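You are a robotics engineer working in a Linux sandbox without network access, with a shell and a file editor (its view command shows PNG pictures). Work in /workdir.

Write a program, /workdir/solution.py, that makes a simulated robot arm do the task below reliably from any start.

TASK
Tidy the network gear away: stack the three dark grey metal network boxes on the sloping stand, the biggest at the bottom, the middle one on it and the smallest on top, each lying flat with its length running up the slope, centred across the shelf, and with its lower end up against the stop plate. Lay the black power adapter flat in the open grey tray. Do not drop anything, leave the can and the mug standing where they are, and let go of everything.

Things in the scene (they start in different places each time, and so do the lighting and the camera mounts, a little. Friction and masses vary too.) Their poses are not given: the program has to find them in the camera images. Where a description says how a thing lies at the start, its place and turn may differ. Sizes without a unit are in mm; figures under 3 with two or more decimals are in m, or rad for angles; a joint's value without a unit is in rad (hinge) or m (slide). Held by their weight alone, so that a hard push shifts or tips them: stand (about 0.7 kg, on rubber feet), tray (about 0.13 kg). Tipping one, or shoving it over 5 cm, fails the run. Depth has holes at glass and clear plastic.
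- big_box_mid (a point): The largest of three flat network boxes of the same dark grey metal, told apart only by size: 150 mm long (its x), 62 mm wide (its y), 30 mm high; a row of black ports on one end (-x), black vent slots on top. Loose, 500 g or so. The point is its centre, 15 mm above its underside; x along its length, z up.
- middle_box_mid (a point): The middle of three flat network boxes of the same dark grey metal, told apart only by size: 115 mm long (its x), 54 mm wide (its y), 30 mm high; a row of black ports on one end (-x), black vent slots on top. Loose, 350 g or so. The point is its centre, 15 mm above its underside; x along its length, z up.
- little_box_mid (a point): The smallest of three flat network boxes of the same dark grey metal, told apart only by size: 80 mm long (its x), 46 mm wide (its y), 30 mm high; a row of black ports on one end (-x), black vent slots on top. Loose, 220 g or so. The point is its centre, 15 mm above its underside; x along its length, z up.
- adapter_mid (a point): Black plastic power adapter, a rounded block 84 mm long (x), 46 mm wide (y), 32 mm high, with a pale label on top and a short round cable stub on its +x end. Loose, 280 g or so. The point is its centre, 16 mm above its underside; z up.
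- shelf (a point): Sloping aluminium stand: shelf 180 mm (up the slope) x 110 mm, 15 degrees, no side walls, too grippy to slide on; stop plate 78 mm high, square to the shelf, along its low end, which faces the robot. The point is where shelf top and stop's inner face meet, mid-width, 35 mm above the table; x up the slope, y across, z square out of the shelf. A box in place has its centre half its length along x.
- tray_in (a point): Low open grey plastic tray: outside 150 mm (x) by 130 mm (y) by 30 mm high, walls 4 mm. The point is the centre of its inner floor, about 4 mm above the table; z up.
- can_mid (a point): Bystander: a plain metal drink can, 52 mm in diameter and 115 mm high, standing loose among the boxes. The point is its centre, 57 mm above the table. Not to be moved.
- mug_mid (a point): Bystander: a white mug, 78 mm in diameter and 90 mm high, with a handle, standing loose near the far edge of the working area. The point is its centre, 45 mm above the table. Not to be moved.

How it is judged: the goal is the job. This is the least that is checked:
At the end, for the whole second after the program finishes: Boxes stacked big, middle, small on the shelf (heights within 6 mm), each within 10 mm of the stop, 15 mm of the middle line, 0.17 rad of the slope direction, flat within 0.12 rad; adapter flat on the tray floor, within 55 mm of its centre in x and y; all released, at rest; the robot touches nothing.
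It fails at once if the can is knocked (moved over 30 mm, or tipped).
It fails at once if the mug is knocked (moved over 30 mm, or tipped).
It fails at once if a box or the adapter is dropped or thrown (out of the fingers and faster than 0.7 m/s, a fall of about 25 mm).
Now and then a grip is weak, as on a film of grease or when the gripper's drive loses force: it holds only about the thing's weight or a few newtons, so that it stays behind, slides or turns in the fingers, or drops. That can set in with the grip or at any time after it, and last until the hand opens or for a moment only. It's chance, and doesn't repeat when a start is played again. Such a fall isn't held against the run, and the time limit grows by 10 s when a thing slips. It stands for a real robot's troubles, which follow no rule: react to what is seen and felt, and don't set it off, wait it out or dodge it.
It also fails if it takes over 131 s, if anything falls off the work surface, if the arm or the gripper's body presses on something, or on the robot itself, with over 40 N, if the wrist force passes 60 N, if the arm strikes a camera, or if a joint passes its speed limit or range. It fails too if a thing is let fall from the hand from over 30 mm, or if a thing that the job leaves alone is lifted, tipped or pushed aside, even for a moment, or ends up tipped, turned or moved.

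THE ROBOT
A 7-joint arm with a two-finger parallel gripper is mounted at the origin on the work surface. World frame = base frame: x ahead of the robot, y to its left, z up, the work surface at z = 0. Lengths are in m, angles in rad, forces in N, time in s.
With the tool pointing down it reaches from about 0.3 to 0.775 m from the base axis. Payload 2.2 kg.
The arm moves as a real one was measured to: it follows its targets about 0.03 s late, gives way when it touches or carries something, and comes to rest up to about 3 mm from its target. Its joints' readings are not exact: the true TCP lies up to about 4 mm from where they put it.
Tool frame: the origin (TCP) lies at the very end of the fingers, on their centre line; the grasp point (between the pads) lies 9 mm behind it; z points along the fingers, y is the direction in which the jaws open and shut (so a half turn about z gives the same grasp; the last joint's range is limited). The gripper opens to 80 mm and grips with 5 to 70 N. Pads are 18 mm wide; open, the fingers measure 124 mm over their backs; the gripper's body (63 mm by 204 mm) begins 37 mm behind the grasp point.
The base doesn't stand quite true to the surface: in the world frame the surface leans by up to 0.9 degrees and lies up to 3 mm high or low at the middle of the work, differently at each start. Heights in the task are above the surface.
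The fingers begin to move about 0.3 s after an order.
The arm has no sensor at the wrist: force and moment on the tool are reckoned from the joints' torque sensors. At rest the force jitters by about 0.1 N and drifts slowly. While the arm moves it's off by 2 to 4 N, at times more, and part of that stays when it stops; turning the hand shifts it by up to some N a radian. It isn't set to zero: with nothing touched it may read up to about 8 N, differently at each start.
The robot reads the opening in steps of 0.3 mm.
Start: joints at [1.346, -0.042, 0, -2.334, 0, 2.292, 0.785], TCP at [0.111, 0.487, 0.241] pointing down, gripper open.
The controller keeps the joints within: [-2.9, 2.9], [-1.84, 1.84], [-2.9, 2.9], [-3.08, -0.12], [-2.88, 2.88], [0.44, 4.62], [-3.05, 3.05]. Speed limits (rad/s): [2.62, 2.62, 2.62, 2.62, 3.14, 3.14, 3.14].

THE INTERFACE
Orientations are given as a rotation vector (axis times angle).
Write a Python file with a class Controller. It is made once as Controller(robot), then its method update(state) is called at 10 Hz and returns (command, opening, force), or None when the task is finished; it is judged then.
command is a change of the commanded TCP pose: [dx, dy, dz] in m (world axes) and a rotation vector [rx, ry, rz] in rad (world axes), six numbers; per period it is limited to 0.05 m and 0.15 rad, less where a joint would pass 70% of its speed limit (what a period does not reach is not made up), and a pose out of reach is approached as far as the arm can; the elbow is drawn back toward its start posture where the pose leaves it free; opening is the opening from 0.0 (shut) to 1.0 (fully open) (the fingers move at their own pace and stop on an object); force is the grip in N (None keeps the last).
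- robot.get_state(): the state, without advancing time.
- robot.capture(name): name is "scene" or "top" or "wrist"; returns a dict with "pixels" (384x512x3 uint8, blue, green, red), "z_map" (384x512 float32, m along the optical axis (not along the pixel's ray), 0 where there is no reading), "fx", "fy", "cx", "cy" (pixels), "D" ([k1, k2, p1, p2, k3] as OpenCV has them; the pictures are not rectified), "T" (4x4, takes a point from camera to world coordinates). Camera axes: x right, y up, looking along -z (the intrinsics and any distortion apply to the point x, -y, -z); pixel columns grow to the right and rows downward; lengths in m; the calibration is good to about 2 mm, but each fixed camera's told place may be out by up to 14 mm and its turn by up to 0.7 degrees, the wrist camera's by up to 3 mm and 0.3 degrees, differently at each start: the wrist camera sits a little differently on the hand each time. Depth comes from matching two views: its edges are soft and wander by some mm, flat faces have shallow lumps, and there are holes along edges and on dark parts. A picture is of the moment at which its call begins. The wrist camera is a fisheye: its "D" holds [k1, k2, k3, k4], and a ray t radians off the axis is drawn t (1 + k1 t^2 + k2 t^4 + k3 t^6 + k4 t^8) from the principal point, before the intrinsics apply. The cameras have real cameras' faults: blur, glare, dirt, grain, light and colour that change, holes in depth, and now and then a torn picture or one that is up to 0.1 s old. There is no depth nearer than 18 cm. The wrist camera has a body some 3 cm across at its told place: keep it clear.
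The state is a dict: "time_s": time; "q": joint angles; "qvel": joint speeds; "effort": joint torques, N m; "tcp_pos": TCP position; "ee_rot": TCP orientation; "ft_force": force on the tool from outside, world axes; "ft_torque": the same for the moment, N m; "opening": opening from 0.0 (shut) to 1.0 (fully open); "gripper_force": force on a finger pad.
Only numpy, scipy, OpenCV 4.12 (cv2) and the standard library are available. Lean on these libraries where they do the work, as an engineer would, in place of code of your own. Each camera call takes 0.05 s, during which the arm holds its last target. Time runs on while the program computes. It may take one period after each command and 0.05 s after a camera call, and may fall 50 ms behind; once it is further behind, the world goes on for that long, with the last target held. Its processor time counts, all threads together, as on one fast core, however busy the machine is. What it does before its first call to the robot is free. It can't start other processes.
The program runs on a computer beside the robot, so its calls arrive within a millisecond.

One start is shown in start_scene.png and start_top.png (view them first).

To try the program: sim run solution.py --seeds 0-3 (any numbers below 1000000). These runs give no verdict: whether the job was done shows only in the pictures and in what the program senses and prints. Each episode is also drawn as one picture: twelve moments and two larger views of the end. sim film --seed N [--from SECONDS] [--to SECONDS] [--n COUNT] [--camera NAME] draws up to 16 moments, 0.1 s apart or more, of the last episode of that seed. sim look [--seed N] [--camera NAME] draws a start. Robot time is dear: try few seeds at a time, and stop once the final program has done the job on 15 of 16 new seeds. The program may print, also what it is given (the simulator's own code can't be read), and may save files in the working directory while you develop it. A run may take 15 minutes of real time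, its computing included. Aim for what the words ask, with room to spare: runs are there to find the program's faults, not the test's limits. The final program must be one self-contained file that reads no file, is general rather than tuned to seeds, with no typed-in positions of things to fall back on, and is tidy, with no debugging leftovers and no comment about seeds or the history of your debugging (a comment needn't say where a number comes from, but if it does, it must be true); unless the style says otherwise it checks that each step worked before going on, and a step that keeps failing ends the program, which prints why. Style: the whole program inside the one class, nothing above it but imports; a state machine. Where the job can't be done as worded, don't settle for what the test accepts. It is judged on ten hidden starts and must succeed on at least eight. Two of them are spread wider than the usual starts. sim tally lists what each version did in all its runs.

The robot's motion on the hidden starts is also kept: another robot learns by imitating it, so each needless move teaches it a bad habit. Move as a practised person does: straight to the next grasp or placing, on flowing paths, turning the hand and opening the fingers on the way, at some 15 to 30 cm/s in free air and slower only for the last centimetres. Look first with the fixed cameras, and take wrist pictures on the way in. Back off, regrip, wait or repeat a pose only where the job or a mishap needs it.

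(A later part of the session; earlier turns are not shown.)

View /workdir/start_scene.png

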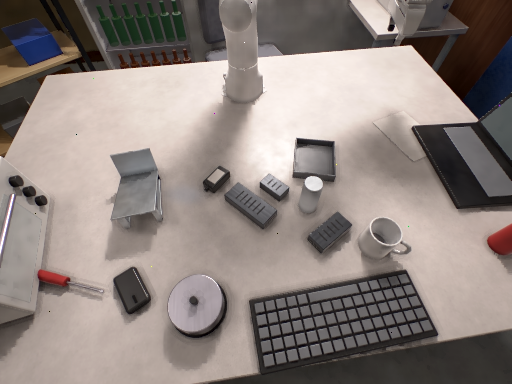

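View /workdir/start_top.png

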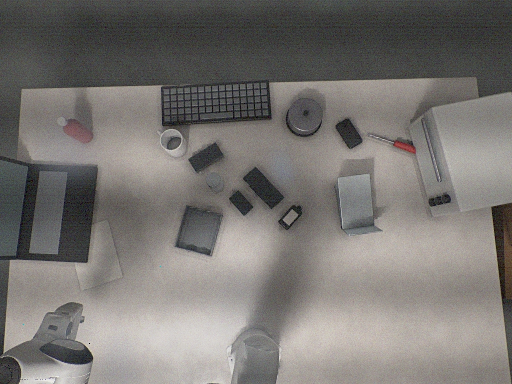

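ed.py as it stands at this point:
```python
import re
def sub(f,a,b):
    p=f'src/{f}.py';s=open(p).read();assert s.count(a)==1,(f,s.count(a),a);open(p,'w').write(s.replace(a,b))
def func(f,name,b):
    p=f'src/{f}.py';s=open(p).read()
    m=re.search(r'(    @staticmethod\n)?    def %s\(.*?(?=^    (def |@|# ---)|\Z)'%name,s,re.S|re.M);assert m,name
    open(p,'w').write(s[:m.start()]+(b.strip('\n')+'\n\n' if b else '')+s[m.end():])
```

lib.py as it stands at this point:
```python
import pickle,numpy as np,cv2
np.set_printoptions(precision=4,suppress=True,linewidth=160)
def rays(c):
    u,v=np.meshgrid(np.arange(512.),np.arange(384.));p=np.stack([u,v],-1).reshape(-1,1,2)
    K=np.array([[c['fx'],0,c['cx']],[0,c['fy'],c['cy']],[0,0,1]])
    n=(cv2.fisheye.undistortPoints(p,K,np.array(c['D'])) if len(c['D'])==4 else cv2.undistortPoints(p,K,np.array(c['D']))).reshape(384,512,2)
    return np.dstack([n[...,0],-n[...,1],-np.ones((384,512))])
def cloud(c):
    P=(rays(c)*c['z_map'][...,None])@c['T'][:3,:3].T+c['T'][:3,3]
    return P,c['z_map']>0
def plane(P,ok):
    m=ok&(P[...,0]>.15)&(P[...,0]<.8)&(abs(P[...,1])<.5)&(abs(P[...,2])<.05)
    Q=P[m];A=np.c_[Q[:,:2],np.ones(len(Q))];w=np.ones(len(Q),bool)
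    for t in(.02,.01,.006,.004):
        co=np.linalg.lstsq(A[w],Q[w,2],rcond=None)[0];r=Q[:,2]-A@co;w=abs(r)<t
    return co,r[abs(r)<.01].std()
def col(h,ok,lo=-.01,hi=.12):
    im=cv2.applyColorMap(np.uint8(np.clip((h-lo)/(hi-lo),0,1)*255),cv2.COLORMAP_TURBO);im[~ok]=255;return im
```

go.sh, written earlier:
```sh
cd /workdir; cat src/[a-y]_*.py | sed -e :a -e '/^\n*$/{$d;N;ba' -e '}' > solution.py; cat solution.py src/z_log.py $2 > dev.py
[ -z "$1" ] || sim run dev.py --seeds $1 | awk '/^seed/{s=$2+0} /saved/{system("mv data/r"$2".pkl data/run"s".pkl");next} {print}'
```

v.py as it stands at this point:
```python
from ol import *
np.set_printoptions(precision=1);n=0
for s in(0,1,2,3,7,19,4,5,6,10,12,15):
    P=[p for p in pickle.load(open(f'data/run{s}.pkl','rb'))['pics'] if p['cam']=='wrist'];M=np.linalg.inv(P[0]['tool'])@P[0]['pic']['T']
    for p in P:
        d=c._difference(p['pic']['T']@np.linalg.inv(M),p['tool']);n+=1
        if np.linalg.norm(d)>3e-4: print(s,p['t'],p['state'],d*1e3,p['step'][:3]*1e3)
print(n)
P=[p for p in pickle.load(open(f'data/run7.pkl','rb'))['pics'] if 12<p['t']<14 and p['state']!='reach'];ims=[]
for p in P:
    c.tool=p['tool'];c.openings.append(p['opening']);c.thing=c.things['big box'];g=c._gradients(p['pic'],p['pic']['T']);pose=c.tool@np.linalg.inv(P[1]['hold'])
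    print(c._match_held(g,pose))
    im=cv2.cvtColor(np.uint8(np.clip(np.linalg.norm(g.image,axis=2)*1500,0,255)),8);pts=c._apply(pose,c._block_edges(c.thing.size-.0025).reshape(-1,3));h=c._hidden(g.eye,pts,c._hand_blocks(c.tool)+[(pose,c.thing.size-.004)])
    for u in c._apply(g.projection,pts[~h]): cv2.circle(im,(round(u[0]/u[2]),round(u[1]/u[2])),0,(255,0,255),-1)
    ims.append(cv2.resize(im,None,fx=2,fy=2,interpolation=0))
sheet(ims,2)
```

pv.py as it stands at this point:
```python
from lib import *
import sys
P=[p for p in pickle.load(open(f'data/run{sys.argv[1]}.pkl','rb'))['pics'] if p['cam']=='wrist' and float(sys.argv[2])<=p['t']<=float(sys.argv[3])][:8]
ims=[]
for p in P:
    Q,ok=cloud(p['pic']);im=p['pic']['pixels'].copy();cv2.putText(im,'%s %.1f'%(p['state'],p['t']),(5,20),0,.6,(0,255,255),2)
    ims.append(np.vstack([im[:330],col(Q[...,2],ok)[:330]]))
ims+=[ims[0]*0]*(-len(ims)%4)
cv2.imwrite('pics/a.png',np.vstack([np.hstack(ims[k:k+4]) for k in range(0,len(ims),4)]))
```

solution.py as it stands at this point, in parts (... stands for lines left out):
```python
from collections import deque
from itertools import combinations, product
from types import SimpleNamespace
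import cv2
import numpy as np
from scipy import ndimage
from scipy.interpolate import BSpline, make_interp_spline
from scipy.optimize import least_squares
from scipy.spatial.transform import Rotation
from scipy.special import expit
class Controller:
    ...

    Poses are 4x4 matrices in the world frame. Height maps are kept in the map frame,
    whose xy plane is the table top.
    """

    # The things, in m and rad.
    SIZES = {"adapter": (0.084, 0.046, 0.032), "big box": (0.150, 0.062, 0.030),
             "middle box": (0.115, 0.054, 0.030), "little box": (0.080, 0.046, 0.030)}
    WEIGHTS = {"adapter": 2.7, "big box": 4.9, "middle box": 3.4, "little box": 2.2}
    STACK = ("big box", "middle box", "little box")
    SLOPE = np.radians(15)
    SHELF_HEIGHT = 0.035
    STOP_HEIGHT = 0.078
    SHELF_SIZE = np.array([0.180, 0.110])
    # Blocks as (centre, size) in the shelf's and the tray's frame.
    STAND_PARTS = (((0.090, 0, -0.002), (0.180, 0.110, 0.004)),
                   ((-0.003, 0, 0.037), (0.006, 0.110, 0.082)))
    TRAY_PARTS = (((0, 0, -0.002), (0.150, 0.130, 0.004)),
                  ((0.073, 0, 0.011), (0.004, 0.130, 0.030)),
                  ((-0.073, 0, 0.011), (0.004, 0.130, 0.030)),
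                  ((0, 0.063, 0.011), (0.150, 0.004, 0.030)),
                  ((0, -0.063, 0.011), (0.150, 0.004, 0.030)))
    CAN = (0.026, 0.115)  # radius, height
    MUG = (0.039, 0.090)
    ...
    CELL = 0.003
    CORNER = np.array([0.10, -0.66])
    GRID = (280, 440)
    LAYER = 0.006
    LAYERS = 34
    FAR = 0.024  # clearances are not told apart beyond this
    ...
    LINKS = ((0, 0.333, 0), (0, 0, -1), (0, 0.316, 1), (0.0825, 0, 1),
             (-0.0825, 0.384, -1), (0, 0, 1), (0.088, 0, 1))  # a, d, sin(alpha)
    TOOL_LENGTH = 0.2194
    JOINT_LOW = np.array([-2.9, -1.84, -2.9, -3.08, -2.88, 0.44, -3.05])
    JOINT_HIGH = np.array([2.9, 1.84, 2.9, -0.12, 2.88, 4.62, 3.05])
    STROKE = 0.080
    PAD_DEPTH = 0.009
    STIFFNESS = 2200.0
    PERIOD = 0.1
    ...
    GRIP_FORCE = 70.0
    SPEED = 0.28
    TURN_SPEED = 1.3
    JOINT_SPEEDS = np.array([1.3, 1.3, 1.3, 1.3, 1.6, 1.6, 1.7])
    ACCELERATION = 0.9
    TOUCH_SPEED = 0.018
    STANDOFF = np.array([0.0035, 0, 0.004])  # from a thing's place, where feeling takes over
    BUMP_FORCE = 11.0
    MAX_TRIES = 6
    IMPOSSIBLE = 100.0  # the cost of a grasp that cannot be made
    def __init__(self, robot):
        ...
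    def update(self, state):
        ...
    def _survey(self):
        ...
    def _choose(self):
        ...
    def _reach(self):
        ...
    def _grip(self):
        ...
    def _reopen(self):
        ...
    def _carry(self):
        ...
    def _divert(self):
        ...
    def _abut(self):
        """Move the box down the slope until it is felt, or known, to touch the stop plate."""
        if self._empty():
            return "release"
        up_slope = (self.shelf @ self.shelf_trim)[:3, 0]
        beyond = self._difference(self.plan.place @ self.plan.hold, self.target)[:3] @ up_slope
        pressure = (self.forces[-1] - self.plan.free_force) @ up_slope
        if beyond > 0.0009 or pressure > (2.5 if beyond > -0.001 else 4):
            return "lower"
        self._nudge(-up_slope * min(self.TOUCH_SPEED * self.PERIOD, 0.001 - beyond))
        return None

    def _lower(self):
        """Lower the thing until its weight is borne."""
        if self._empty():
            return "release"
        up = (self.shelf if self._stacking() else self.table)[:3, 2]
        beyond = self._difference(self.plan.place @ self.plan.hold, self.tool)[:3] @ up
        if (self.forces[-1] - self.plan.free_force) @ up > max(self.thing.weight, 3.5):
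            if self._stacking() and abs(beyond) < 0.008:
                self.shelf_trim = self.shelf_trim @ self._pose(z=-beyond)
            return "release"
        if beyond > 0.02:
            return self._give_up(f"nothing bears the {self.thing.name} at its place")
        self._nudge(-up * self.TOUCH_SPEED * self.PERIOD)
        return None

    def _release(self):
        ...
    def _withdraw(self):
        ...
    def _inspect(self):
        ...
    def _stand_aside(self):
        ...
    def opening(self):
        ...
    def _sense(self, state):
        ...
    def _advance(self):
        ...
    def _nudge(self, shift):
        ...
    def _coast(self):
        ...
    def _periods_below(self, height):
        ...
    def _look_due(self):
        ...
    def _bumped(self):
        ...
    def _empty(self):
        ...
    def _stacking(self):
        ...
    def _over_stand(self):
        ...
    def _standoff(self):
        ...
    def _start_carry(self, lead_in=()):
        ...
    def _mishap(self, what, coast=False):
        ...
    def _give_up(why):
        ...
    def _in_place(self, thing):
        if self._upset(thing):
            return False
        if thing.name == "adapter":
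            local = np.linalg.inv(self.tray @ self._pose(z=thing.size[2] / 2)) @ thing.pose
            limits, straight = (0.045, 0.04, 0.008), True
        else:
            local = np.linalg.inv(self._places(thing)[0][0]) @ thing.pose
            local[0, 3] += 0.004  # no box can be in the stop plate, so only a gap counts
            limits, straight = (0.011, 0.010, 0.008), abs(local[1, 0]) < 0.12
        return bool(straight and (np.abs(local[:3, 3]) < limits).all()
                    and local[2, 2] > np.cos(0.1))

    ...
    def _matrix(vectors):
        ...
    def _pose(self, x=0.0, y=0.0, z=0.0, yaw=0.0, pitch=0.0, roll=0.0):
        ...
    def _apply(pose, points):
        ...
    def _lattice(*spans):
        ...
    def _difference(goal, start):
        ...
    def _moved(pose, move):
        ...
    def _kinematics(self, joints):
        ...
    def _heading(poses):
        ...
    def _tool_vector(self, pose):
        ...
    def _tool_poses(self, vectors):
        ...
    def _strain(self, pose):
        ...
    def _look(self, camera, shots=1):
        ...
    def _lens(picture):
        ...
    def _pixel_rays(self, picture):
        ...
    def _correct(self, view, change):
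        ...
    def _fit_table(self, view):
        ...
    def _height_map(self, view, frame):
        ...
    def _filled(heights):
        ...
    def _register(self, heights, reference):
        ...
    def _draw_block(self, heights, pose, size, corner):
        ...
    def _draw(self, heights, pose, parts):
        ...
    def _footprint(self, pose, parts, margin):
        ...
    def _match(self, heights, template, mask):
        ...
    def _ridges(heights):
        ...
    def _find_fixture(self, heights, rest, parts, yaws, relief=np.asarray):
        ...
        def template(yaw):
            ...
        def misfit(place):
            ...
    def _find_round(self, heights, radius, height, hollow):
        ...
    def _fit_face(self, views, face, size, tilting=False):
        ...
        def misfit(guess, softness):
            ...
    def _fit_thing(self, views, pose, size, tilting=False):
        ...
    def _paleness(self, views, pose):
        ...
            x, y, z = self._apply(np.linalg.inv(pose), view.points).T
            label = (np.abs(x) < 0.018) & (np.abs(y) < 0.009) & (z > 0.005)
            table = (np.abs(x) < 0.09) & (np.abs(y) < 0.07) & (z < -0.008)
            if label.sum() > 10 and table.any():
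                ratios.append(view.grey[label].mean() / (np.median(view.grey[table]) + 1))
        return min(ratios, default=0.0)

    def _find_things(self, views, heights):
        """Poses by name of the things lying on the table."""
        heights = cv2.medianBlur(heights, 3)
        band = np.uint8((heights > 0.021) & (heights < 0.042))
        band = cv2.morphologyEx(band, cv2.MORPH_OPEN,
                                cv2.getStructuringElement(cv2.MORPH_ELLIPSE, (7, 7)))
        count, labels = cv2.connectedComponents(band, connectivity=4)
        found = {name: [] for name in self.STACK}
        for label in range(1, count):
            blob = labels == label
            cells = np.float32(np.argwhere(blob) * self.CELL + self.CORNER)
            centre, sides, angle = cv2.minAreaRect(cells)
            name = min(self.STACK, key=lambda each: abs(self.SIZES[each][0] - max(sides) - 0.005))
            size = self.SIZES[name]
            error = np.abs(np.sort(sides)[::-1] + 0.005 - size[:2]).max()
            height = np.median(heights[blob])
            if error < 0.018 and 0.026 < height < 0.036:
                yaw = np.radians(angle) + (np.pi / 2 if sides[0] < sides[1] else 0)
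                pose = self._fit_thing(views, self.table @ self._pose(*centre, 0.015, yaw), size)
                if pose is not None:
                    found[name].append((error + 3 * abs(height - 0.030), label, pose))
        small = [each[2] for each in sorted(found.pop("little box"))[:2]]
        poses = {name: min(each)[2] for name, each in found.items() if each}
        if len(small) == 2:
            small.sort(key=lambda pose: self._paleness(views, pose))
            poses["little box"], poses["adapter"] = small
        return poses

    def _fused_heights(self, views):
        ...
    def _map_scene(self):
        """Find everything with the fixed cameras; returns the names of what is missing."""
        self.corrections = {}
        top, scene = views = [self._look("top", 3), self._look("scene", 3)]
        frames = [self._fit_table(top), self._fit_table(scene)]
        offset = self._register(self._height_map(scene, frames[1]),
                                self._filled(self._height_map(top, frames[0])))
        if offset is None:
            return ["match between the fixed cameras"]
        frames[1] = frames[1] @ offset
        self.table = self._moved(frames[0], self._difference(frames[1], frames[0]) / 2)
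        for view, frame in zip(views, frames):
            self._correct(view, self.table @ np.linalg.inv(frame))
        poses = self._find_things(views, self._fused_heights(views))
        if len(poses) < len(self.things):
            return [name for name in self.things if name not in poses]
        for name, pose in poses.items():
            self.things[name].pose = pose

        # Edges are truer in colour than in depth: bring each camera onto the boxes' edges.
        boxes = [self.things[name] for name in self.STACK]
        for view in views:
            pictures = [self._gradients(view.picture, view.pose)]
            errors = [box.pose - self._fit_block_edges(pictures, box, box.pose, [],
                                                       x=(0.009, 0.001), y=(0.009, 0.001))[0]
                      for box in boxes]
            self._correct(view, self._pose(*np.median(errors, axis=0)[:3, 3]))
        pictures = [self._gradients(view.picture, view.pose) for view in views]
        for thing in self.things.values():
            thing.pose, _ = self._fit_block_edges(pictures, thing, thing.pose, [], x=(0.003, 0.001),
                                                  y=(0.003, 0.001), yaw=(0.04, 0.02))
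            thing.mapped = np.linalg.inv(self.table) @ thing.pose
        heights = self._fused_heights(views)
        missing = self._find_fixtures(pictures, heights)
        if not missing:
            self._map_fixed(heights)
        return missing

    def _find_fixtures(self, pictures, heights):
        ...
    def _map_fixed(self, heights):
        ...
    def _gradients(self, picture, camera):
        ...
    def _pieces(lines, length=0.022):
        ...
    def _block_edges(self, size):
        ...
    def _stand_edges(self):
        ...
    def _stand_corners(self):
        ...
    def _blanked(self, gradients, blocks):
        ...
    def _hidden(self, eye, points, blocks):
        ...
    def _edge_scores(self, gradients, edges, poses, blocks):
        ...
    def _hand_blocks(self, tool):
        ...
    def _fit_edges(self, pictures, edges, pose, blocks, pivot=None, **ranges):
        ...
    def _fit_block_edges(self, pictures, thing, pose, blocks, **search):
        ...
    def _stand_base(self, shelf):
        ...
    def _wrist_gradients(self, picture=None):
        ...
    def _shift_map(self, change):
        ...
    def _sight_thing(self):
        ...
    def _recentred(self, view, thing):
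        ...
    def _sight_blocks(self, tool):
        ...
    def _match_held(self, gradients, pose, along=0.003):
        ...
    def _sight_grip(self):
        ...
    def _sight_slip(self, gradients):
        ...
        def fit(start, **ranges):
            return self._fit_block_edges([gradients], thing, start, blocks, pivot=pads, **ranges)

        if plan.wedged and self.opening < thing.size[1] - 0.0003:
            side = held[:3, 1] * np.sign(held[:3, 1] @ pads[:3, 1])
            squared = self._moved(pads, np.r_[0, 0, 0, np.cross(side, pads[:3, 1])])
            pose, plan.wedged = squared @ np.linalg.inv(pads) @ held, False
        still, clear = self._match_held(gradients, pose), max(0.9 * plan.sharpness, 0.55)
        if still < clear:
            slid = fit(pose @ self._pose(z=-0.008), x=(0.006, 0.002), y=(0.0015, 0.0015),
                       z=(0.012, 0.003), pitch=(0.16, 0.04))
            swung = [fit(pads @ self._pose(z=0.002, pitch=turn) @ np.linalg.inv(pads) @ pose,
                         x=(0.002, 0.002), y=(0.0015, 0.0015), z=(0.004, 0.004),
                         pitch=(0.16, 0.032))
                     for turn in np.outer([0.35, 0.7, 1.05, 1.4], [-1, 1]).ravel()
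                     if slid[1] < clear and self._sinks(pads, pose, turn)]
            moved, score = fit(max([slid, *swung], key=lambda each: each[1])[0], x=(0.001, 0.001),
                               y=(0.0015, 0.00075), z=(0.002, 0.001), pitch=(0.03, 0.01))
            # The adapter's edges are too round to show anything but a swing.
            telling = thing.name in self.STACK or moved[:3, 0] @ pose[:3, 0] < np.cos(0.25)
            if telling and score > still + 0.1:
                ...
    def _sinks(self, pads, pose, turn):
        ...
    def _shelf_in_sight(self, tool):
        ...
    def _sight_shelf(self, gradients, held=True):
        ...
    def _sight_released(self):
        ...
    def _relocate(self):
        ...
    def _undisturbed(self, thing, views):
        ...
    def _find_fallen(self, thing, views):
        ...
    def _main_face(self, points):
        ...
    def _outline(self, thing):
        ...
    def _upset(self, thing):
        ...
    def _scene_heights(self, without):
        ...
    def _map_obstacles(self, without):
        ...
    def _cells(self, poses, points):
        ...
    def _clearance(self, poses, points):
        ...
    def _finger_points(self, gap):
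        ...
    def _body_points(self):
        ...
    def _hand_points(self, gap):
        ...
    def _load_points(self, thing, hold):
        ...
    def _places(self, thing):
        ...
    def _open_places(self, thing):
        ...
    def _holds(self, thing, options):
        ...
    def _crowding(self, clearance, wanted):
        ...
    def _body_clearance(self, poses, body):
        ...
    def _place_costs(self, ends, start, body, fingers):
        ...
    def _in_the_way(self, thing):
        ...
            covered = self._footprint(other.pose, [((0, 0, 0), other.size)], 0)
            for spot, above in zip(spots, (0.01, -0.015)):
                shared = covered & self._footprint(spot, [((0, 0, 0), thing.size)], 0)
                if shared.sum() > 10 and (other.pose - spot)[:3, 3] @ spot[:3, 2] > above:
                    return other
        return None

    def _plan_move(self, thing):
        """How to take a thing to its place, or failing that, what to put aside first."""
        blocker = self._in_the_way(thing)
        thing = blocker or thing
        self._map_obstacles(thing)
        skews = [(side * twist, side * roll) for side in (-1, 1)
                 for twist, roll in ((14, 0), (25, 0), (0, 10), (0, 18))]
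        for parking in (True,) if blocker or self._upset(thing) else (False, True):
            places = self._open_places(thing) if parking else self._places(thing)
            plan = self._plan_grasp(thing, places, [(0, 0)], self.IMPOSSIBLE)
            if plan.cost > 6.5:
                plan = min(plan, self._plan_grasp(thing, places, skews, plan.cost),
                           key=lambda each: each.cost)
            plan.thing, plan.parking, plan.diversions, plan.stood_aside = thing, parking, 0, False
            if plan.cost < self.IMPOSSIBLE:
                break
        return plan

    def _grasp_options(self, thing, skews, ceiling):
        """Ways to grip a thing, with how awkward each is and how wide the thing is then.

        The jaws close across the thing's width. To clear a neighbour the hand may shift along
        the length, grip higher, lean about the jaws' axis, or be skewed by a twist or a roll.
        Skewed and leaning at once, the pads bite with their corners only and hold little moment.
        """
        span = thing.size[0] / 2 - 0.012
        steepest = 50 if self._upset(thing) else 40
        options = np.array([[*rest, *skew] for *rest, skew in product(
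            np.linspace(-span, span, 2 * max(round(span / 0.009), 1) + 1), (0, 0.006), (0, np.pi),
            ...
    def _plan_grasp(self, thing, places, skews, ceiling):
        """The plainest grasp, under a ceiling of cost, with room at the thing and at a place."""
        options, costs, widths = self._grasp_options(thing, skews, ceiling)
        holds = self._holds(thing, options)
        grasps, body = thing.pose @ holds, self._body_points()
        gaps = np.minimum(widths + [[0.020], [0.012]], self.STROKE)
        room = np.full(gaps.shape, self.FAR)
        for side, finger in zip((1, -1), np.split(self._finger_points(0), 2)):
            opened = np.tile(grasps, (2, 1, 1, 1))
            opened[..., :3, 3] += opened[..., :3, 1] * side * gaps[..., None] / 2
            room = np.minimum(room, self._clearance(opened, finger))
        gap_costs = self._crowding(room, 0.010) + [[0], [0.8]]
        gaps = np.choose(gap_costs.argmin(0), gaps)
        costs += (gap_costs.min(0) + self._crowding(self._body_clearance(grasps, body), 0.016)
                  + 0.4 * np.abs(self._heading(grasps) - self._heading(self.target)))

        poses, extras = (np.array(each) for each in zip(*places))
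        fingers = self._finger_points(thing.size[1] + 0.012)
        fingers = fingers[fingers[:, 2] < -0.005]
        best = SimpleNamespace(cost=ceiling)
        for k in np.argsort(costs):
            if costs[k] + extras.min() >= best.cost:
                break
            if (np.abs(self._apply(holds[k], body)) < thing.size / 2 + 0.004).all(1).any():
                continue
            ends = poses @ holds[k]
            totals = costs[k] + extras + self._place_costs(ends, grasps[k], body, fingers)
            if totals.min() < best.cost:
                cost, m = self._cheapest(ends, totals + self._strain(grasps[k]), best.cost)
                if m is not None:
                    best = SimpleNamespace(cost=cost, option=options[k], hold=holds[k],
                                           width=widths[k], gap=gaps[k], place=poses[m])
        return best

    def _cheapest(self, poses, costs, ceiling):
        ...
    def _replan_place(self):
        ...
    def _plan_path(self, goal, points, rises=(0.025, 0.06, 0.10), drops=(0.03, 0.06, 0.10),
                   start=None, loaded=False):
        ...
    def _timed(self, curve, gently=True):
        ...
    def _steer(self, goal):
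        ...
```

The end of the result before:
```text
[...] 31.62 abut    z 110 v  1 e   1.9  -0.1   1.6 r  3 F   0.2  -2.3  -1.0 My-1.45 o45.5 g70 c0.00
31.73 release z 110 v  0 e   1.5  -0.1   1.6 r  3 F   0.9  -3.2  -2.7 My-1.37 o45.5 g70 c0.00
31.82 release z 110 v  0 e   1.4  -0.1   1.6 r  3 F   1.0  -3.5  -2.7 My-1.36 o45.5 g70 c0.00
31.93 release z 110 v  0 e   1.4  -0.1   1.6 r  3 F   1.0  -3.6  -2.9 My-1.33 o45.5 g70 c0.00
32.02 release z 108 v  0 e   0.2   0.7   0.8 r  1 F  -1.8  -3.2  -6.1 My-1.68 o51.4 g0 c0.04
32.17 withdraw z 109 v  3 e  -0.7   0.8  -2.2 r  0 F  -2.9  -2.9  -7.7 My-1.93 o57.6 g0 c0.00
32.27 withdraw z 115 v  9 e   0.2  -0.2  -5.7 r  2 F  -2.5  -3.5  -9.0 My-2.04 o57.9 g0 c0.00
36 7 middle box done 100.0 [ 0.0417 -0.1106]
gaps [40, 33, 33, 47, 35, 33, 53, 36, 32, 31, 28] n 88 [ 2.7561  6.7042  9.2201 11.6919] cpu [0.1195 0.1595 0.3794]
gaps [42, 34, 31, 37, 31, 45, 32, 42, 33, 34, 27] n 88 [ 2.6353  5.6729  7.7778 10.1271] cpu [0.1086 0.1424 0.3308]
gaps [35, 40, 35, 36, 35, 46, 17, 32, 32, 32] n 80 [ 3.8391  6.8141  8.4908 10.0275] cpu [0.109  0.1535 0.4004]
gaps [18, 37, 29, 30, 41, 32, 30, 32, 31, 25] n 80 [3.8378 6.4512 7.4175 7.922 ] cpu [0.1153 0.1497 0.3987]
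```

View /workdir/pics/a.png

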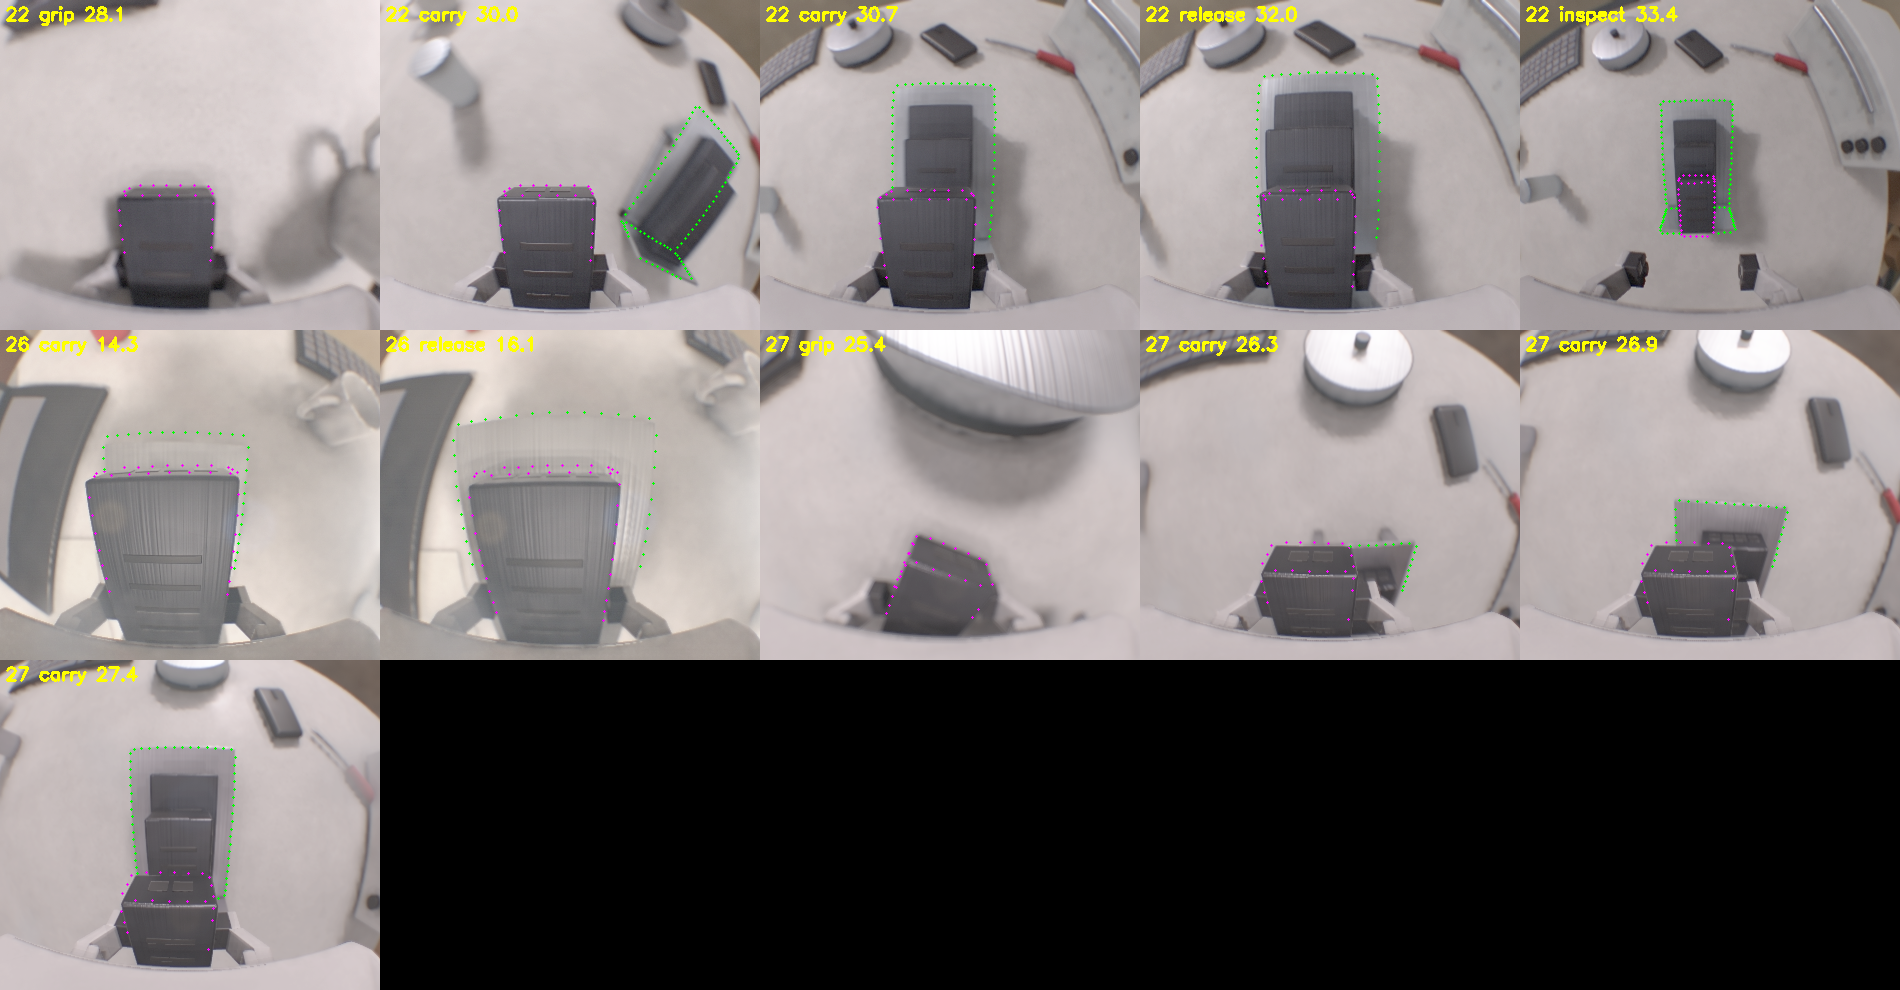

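```bash
cd /workdir; python3 - <<'E'
from ed import *
sub('d_see3','score > still + 0.1:','score > max(1.3 * still, still + 0.12):')
sub('b_states','''            if self._stacking() and abs(beyond) < 0.008:
                self.shelf_trim = self.shelf_trim @ self._pose(z=-beyond)''','''            if self._stacking():
                error = np.clip(beyond, -0.004, 0.004) / (1 + self.STACK.index(self.thing.name))
                self.shelf_trim = self.shelf_trim @ self._pose(z=-error)''')
sub('b_states','''        if beyond > 0.0009 or pressure > (2.5 if beyond > -0.001 else 4):''','''        left = (0.0015 if self.shelf_seen else 0.008) - beyond
        if left < 0.0002 or pressure > (2.5 if beyond > -0.001 else 4):''')
sub('b_states','0.001 - beyond))','left))')
sub('b_states','(0.011, 0.010, 0.008)','(0.011, 0.010, 0.010)')
sub('b_states','(0.045, 0.04, 0.008)','(0.045, 0.04, 0.010)')
sub('e_plan','''
        poses, extras = (np.array(each) for each in zip(*places))''','''        # A skewed grip may square the thing up, which needs room too.
        squared = grasps @ np.linalg.inv(self._holds(thing, options * [1, 1, 1, 1, 0, 0]))
        swept = self._clearance(squared, self._load_points(thing, np.eye(4)))
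        costs += options[:, 4:].any(1) * np.minimum(self._crowding(swept, 0.012), 20)

        poses, extras = (np.array(each) for each in zip(*places))''')
sub('d_see','''    def _find_things(self, views, heights):
        """Poses by name of the things lying on the table."""''','''    def _find_things(self, views, heights, level, neck):
        """Poses by name of the things on the table, from blobs above a level, cut at thin necks."""''')
sub('d_see','heights > 0.021','heights > level')
sub('d_see','cv2.MORPH_ELLIPSE, (7, 7)','cv2.MORPH_ELLIPSE, (neck, neck)')
sub('d_see','''        poses = self._find_things(views, self._fused_heights(views))
''','''        heights, poses = self._fused_heights(views), {}
        for level, neck in ((0.021, 7), (0.025, 9), (0.017, 11)):
            if len(poses) < len(self.things):
                poses = self._find_things(views, heights, level, neck) | poses
''')
E
cat > fault.py <<'E'

Logged=Controller;LIMIT=85
class Controller(Logged):
    """Test only: sets one thing down gently in an odd pose, then forgets where."""
    stage=0
    def _plan_move(s,t):
        name,kind=CASE
        if t.name!=name or s.stage>=(2 if kind=='side' else 1): return super()._plan_move(t)
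        s.stage+=1;P=s._pose;L,W,H=t.size;s._map_obstacles(t)
        if kind in('end','side'):
            s._upset=lambda t:True
            if s.stage==2: t.pose=t.pose@P(yaw=np.pi/2);t.size=t.size[[1,0,2]]
            p=super()._plan_move(t);del s._upset
        else:
            pl={'rim':[s.tray@P(yaw=y)@P(.075+.3*L,0,.0265,pitch=np.arcsin(.03/(.85*L))) for y in(0,np.pi)],
                'in':[s.tray@P(yaw=y)@P(.043,0,.029,pitch=-.36) for y in(0,np.pi)],
                'cross':[s.shelf@P(.085,.008,H/2+.03*sum(s.things[n].placed for n in s.STACK),.7)],
                'on':[s.things['adapter'].pose@P(0,0,.031,.5)]}[kind]
            p=s._plan_grasp(t,[(q@P(yaw=y),0) for q in pl for y in(0,np.pi)],[(0,0)],100)
            p.thing,p.parking,p.diversions,p.stood_aside=t,True,0,False
        p.odd=True;return p
    def _release(s):
        r=super()._release()
        if r and getattr(s.plan,'odd',0): s.thing.pose=s._pose(*s.tool[:2,3]+.04,.1)
        return r
E
t(){ (echo "CASE=('$2','$3')"; cat fault.py) > f.py; echo "== $2 $3"; bash go.sh $1 f.py | sed -E 's/hold [0-9.\/]+ ?//g; s/shelf\[[^]]*\] [0-9.]+ ?//g' | grep -v '^ *$'; }
declare -f t > t.sh
t 13 'big box' rim; t 21 'middle box' cross; t 23 'little box' side; t 31 adapter in; t 29 'little box' on; t 20 adapter cross
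```

```text
== big box rim
seed 13: ran (43.18 s, 0.68 s of it while the program computed)
  {'wrist_N': 8.24, 'joint_speed': 0.5}
  printed:
     0.0 ada c0.2 [0, 0, 0, 0, 0, 0] see[-2.8 1.9 -3.7] o45.5 grip 0.56 touch[-0.5 -0.4 -2.1]
     9.2 big c1.3 [0, 0, 0, 0, 0, 0] PARK see[-3.6 -1.6 0.0] o61.2 grip 0.75 touch[-0.4 0.4 1.4]
    16.4 inspect [] [1, 0, 0, 0] big box [73.0 796.5 -57.2 1.6 0.0 5.8] [150.  62.  30.]
     16.4 big c1.8 [0, 0, 0, 10, 0, 0] see[3.6 -0.5 0.5] o61.2 grip 0.76 touch[1.0 0.2 5.7] REL[-1.2 1.4 0.9 0.1 -0.0 -0.0] 0.66/0.66
     25.7 mid c1.6 [0, 0, 180, 10, 0, 0] see[-0.5 -5.4 2.6] o53.2 grip 0.66 touch[0.0 1.4 2.0] REL[0.8 -1.5 0.1 -0.0 -0.0 -0.1] 0.74/0.73
     32.2 lit c0.2 [0, 0, 180, 0, 0, 0] see[0.2 -3.3 1.4] o45.5 grip 0.58 touch[0.8 1.7 0.6] REL[1.7 -1.2 0.3 -0.0 0.1 -0.1] 0.74/0.74
    41.7 inspect [] [1, 1, 1, 1] little box [-2.9 -1.1 0.2 0.4 0.4 0.2] [80. 46. 30.]
    q3 0.5 q4 -2.67 q6 3.0 q7 1.75
== middle box cross
seed 21: ran (40.9 s, 0.85 s of it while the program computed)
  {'wrist_N': 7.81, 'joint_speed': 0.52}
  printed:
     0.0 ada c0.3 [0, 0, 0, 0, 0, 0] see[-7.1 2.7 -9.6] o45.5 grip 0.61 touch[-0.4 1.2 4.0]
     8.4 big c1.0 [0, 0, 180, 0, 0, 0] see[2.1 -2.8 0.2] o61.2 grip 0.66 touch[-0.3 -0.5 -0.8] REL[-0.4 -0.3 -1.0 0.0 -0.0 -0.1] 0.69/0.69
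     15.6 mid c0.3 [0, 0, 0, 0, 0, 0] PARK see[1.1 -0.7 1.6] o53.2 grip 0.69 touch[-1.1 -0.9 -0.6]
    24.9 inspect [] [1, 1, 0, 0] middle box [5.4 5.4 0.0 -0.3 0.3 32.7] [115.  54.  30.]
     24.9 mid c1.8 [9, 6, 0, 0, 0, 0] see[0.3 -0.4 -0.1] o53.2 grip 0.66 touch[1.0 -0.3 -0.1] REL[-0.9 0.3 -0.3 -0.0 0.0 -0.0] 0.74/0.74
     30.4 lit c1.1 [0, 0, 180, 0, 0, 0] see[1.6 -3.8 1.5] o45.5 grip 0.66 touch[0.9 -0.3 0.1] REL[-0.8 -0.5 -1.2 0.1 0.1 -0.1] 0.72/0.72
    39.5 inspect [] [1, 1, 1, 1] little box [-2.8 -1.1 -0.4 0.1 -0.5 1.1] [80. 46. 30.]
    q3 0.6 q4 -2.65 q6 2.9 q7 1.85
== little box side
seed 23: ran (66.66 s, 1.26 s of it while the program computed)
  {'wrist_N': 8.08, 'joint_speed': 0.74}
  printed:
     0.0 ada c0.9 [0, 0, 0, 0, 0, 0] see[3.6 6.6 -0.0] o45.5 grip 0.68 touch[-0.6 1.0 1.3]
     7.9 big c1.4 [0, 0, 0, -10, 0, 0] see[-2.7 1.8 0.9] o61.2 grip 0.68 touch[-0.4 -0.4 -0.1] REL[0.2 -1.2 -0.3 0.0 -0.0 -0.1] 0.75/0.80
     15.2 mid c1.4 [0, 0, 0, 0, 0, 0] see[-2.6 -2.5 0.9] o53.2 grip 0.56 touch[-0.0 -0.1 -1.0] REL[0.3 3.9 -1.8 0.0 -0.0 -0.1] 0.00/0.00
     23.6 lit c1.8 [0, 0, 0, 10, 0, 0] PARK see[-2.3 -3.2 -0.3] o45.5 grip 0.57 touch[3.3 1.3 1.3]
    31.8 inspect [] [1, 1, 1, 0] little box [-21.4 204.1 -203.9 0.3 -15.3 -3.7] [30. 46. 80.]
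     31.8 lit c2.0 [0, 0, 180, 20, 0, 0] PARK see[-1.9 0.5 -0.4] o29.4 grip 0.79 touch[1.5 0.2 6.6]
    40.2 inspect [] [1, 1, 1, 0] little box [-10.7 -186.9 -134.6 12.2 12.1 86.7] [80. 30. 46.]
     40.2 lit c1.0 [0, 0, 0, 10, 0, 0] PARK see[-0.4 -0.3 -0.4] o29.4 grip 0.72 touch[1.2 -0.4 1.5]
    48.4 inspect [] [1, 1, 1, 0] little box [-12.6 179.9 -201.3 -0.3 -15.7 -2.1] [30. 46. 80.]
     48.4 lit c3.9 [-3, 0, 180, 20, 0, 0] PARK see[-0.3 1.7 0.1] o45.5 grip 0.76 touch[1.3 0.2 -2.4]
    57.8 inspect [] [1, 1, 1, 0] little box [116.9 170.8 -74.4 8.0 -13.8 -60.9] [80. 46. 30.]
     57.8 lit c1.3 [0, 0, 0, 10, 0, 0] see[-1.6 -1.0 -0.8] o45.5 grip 0.56 touch[0.3 0.4 -0.7] REL[-0.1 -1.6 -1.3 -0.1 0.4 -0.0] 0.63/0.78
    65.2 inspect [] [1, 1, 1, 1] little box [-0.1 -2.1 -0.1 -0.5 -0.2 0.8] [80. 46. 30.]
    q3 0.8 q4 -2.82 q6 3.2 q7 2.13
== adapter in
seed 31: ran (38.62 s, 0.52 s of it while the program computed)
  {'wrist_N': 8.34, 'joint_speed': 0.42}
  printed:
     0.0 ada c1.1 [0, 0, 180, 0, 0, 0] PARK see[-6.4 2.5 -5.5] o45.5 grip 0.49 touch[-0.8 -0.0 2.2]
    9.8 inspect [] [0, 0, 0, 0] adapter [-44.0 0.0 14.4 -0.1 23.3 -1.5] [84. 46. 32.]
     9.8 ada c0.0 [0, 0, 0, 0, 0, 0] see[0.4 0.7 -0.4] o45.5 grip 0.48 touch[-1.0 0.1 -0.9]
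     15.2 big c0.1 [0, 0, 0, 0, 0, 0] see[-2.1 1.0 0.2] o61.2 grip 0.55 touch[1.2 1.9 1.3] REL[-1.1 5.2 -0.8 0.1 -0.0 0.0] 0.57/0.57
     22.5 mid c0.3 [0, 0, 0, 0, 0, 0] see[2.9 -1.5 1.1] o53.2 grip 0.57 touch[1.3 2.2 0.6] REL[-0.8 2.1 -0.8 0.1 -0.1 -0.1] 0.65/0.65
     28.4 lit c3.5 [28, 0, 0, 10, 0, 0] see[1.7 3.3 0.3] o45.2 grip 0.53 touch[1.9 1.7 0.1] REL[0.5 1.5 -1.1 0.1 -0.1 -0.0] 0.70/0.70
    37.2 inspect [] [1, 1, 1, 1] little box [1.1 0.3 -0.2 -0.1 -0.4 -1.0] [80. 46. 30.]
    q3 0.5 q4 -2.66 q6 2.8 q7 1.14
== little box on
seed 29: ran (43.38 s, 0.53 s of it while the program computed)
  {'wrist_N': 10.6, 'joint_speed': 0.4}
  printed:
     0.0 ada c1.4 [-10, 0, 0, -10, 0, 0] see[-8.9 8.2 5.9] o45.5 grip 0.67 touch[-0.6 -0.5 -1.0]
     9.2 big c1.2 [0, 0, 0, 0, 0, 0] see[-0.2 -0.9 0.6] o61.2 grip 0.67 touch[2.6 2.3 2.2] REL[1.8 2.6 -0.9 0.2 -0.2 0.3] 0.69/0.69
     16.2 mid c1.1 [0, 0, 0, 0, 0, 0] see[0.1 -0.1 -0.3] o53.2 grip 0.71 touch[1.5 2.4 0.5] REL[-0.5 1.9 -0.4 0.1 0.1 0.1] 0.72/0.72
     24.4 lit c1.2 [0, 0, 0, 0, 0, 0] PARK see[0.6 -1.4 1.7] o45.5 grip 0.57 touch[-1.3 0.5 -0.8]
    33.5 inspect [] [1, 1, 1, 0] little box [47.1 -714.8 -60.9 5.7 -14.8 -39.5] [80. 46. 30.]
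     33.5 lit c2.1 [0, 6, 0, 0, 0, 0] see[-0.3 0.3 -0.0] o45.2 grip 0.55 touch[3.2 2.4 -0.2] REL[-0.2 1.8 -2.2 0.2 0.1 0.1] 0.68/0.67
    41.9 inspect [] [1, 1, 1, 1] little box [1.9 2.3 0.1 0.0 -0.4 1.2] [80. 46. 30.]
    q3 0.7 q4 -2.82 q6 2.9 q7 1.85
== adapter cross
seed 20: ran (41.65 s, 0.4 s of it while the program computed)
  {'wrist_N': 8.57, 'joint_speed': 0.57}
  printed:
     0.0 ada c1.4 [0, 0, 180, 0, 0, 0] PARK see[-0.2 12.0 -4.4] o45.5 grip 0.53 touch[-1.1 1.2 1.3]
    8.9 inspect [] [0, 0, 0, 0] adapter [-99.6 -581.6 44.5 -5.4 -14.7 39.5] [84. 46. 32.]
     8.9 ada c3.4 [10, 6, 0, 20, 0, 0] see[-1.0 0.6 -0.5] o45.5 grip 0.69 touch[-0.5 0.0 0.4]
    the big box slipped out
     15.8 big c0.9 [0, 0, 0, 0, 0, 0] see[0.3 1.6 1.5] o61.2 grip 0.59
    20.7 inspect [] [1, 0, 0, 0] big box [116.4 179.3 -85.1 5.7 14.3 40.9] [150.  62.  30.]
     20.7 big c0.6 [0, 0, 0, 0, 0, 0] see[0.1 -0.2 -0.1] o61.2 grip 0.59 touch[1.5 2.1 2.2] REL[1.4 1.5 -0.4 0.0 -0.1 0.0] 0.66/0.66
     26.2 mid c1.1 [0, 0, 0, 10, 0, 0] see[-0.3 0.5 0.9] o53.2 grip 0.64 touch[1.6 2.0 -0.2] REL[0.5 1.5 -0.6 0.1 -0.1 -0.0] 0.69/0.69
     32.1 lit c0.7 [0, 0, 180, 0, 0, 0] see[-1.7 1.7 1.8] o45.5 grip 0.64 touch[-1.2 0.5 4.4] REL[1.1 -1.9 1.3 -0.1 0.0 -0.0] 0.75/0.75
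    40.2 inspect [] [1, 1, 1, 1] little box [-1.1 -1.6 -1.5 -0.3 0.1 -0.6] [80. 46. 30.]
    q3 0.4 q4 -2.64 q6 3.0 q7 1.58
```

```bash
cd /workdir; python3 - <<'E'
from ed import *
func('e_plan','_plan_move','''
    def _plan_move(self, thing):
        """How to take a thing to its place, or failing that, what to put aside first."""
        if blocker := self._in_the_way(thing):
            moves = [(blocker, True)]
        else:
            moves = [(thing, True)] if self._upset(thing) else [(thing, False), (thing, True)]
            moves += [(other, True) for other in self.things.values()
                      if other is not thing and not other.placed
                      and np.linalg.norm((other.pose - thing.pose)[:3, 3]) < 0.1]
        skews = [(side * twist, side * roll) for side in (-1, 1)
                 for twist, roll in ((14, 0), (25, 0), (0, 10), (0, 18))]
        for moved, parking in moves:
            self._map_obstacles(moved)
            places = self._open_places(moved) if parking else self._places(moved)
            plan = self._plan_grasp(moved, places, [(0, 0)], self.IMPOSSIBLE)
            if plan.cost > 6.5:
                plan = min(plan, self._plan_grasp(moved, places, skews, plan.cost),
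                           key=lambda each: each.cost)
            plan.thing, plan.parking, plan.diversions, plan.stood_aside = moved, parking, 0, False
            if plan.cost < self.IMPOSSIBLE:
                break
        return plan
''')
E
cat > swing.py <<'E'

Logged=Controller;LIMIT=30
class Controller(Logged):
    """Test only: grips off centre, then is told a wrong hold, as after a swing."""
    done=False
    def _grasp_options(s,t,k,c):
        o,a,w=super()._grasp_options(t,k,c)
        return o,a+(t.name==CASE[0] and not s.done)*6*(abs(o[:,0])<.015),w
    def _sight_grip(s):
        super()._sight_grip()
        if s.thing.name==CASE[0] and not s.done:
            s.done=True;pads=s.tool@s._pose(z=-.009);pose=s.tool@np.linalg.inv(s.plan.hold)
            turn=-CASE[1] if s._sinks(pads,pose,CASE[1]) else CASE[1]
            s.plan.hold=np.linalg.inv(pads@s._pose(pitch=turn)@np.linalg.inv(pads)@pose)@s.tool
E
for a in "9 big_box .5" "25 adapter .6"; do set -- $a; (echo "CASE=('${2/_/ }',$3)"; cat swing.py; echo LIMIT=20) > f.py; bash go.sh $1 f.py; done
cat > v.py <<'E'
from lib import *
im=np.full((1000,1800,3),255,np.uint8)
for r,s in enumerate((24,30)):
    L=pickle.load(open(f'data/run{s}.pkl','rb'))['log'];t=np.array([l['st']['time_s'] for l in L]);p=np.array([l['st']['tcp_pos'] for l in L]);v=np.linalg.norm(np.diff(p,axis=0),axis=1)/np.diff(t)
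    y0=260*(r+1);cv2.line(im,(0,y0),(1800,y0),0)
    for y,tt,k in((v,t[1:],(0,0,255)),(p[:,2],t,(255,0,0)),(np.array([l['st']['opening']*.08 for l in L]),t,(0,160,0))): cv2.polylines(im,[np.int32(np.c_[tt*56,y0-y*800])],0,k,1,16)
    cv2.polylines(im,[np.int32(np.c_[450+900*r-p[:,1]*800,1130-p[:,0]*800*.9])],0,0,1,16);cv2.polylines(im,[np.int32(np.c_[450+900*r-p[:,1]*800,995-p[:,2]*600])],0,(255,0,0),1,16)
cv2.imwrite('pics/a.png',im)
E
python3 v.py
```

View /workdir/pics/a.png

```text
seed 9: ran (21.37 s, 0.42 s of it while the program computed)
  {'wrist_N': 8.28, 'joint_speed': 0.56}
  printed:
     0.0 ada c0.6 [0, 0, 0, 0, 0, 0] see[-2.7 -1.5 0.1] o45.5 grip 0.46 touch[-0.8 1.1 2.9]
    the big box moved 35 mm in the fingers
     8.3 big c3.0 [18, 0, 180, 0, 0, 0] see[-2.6 -2.4 0.4] o61.2 grip 0.69 hold 0.35/0.62 SLIP@12.4[0.4 -0.8 -8.2 -0.0 -20.1 -0.0] hold 0.69/0.69 hold 0.62/0.60 shelf[-2.0 -3.6] 0.27 touch[1.5 1.3 0.1] shelf[0.0 0.0] 0.00 REL[0.2 -0.1 -3.7 0.0 0.0 -0.1] 0.56/0.58
     15.6 mid c1.5 [0, 0, 0, 0, 0, 0] see[-0.0 0.7 0.6] o53.2 grip 0.66
    q3 0.4 q4 -2.56 q6 2.9 q7 1.95
seed 25: ran (21.39 s, 0.39 s of it while the program computed)
  {'wrist_N': 21.93, 'joint_speed': 0.61}
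  printed:
    the adapter met something
    the adapter moved 71 mm in the fingers
     0.0 ada c1.8 [-20, 0, 0, 0, 0, 0] see[4.5 7.4 9.9] o45.5 grip 0.51 hold 0.40/0.62 hold 0.40/0.57 SLIP@6.8[-11.8 0.8 -14.5 0.0 52.8 -0.0] hold 0.67/0.67 touch[-1.0 -0.5 7.3]
    10.8 inspect [] [0, 0, 0, 0] adapter [-342.2 26.1 -2.4 0.5 -0.6 20.1] [84. 46. 32.]
     10.8 ada c0.2 [0, 0, 0, 0, 0, 0] see[-0.9 -1.4 -0.2] o45.5 grip 0.47 touch[-0.5 -0.3 0.8]
     16.7 big c1.5 [0, 0, 0, 0, 0, 0] see[-1.2 -1.2 2.0]
    q3 0.6 q4 -2.63 q6 2.8 q7 1.70
```

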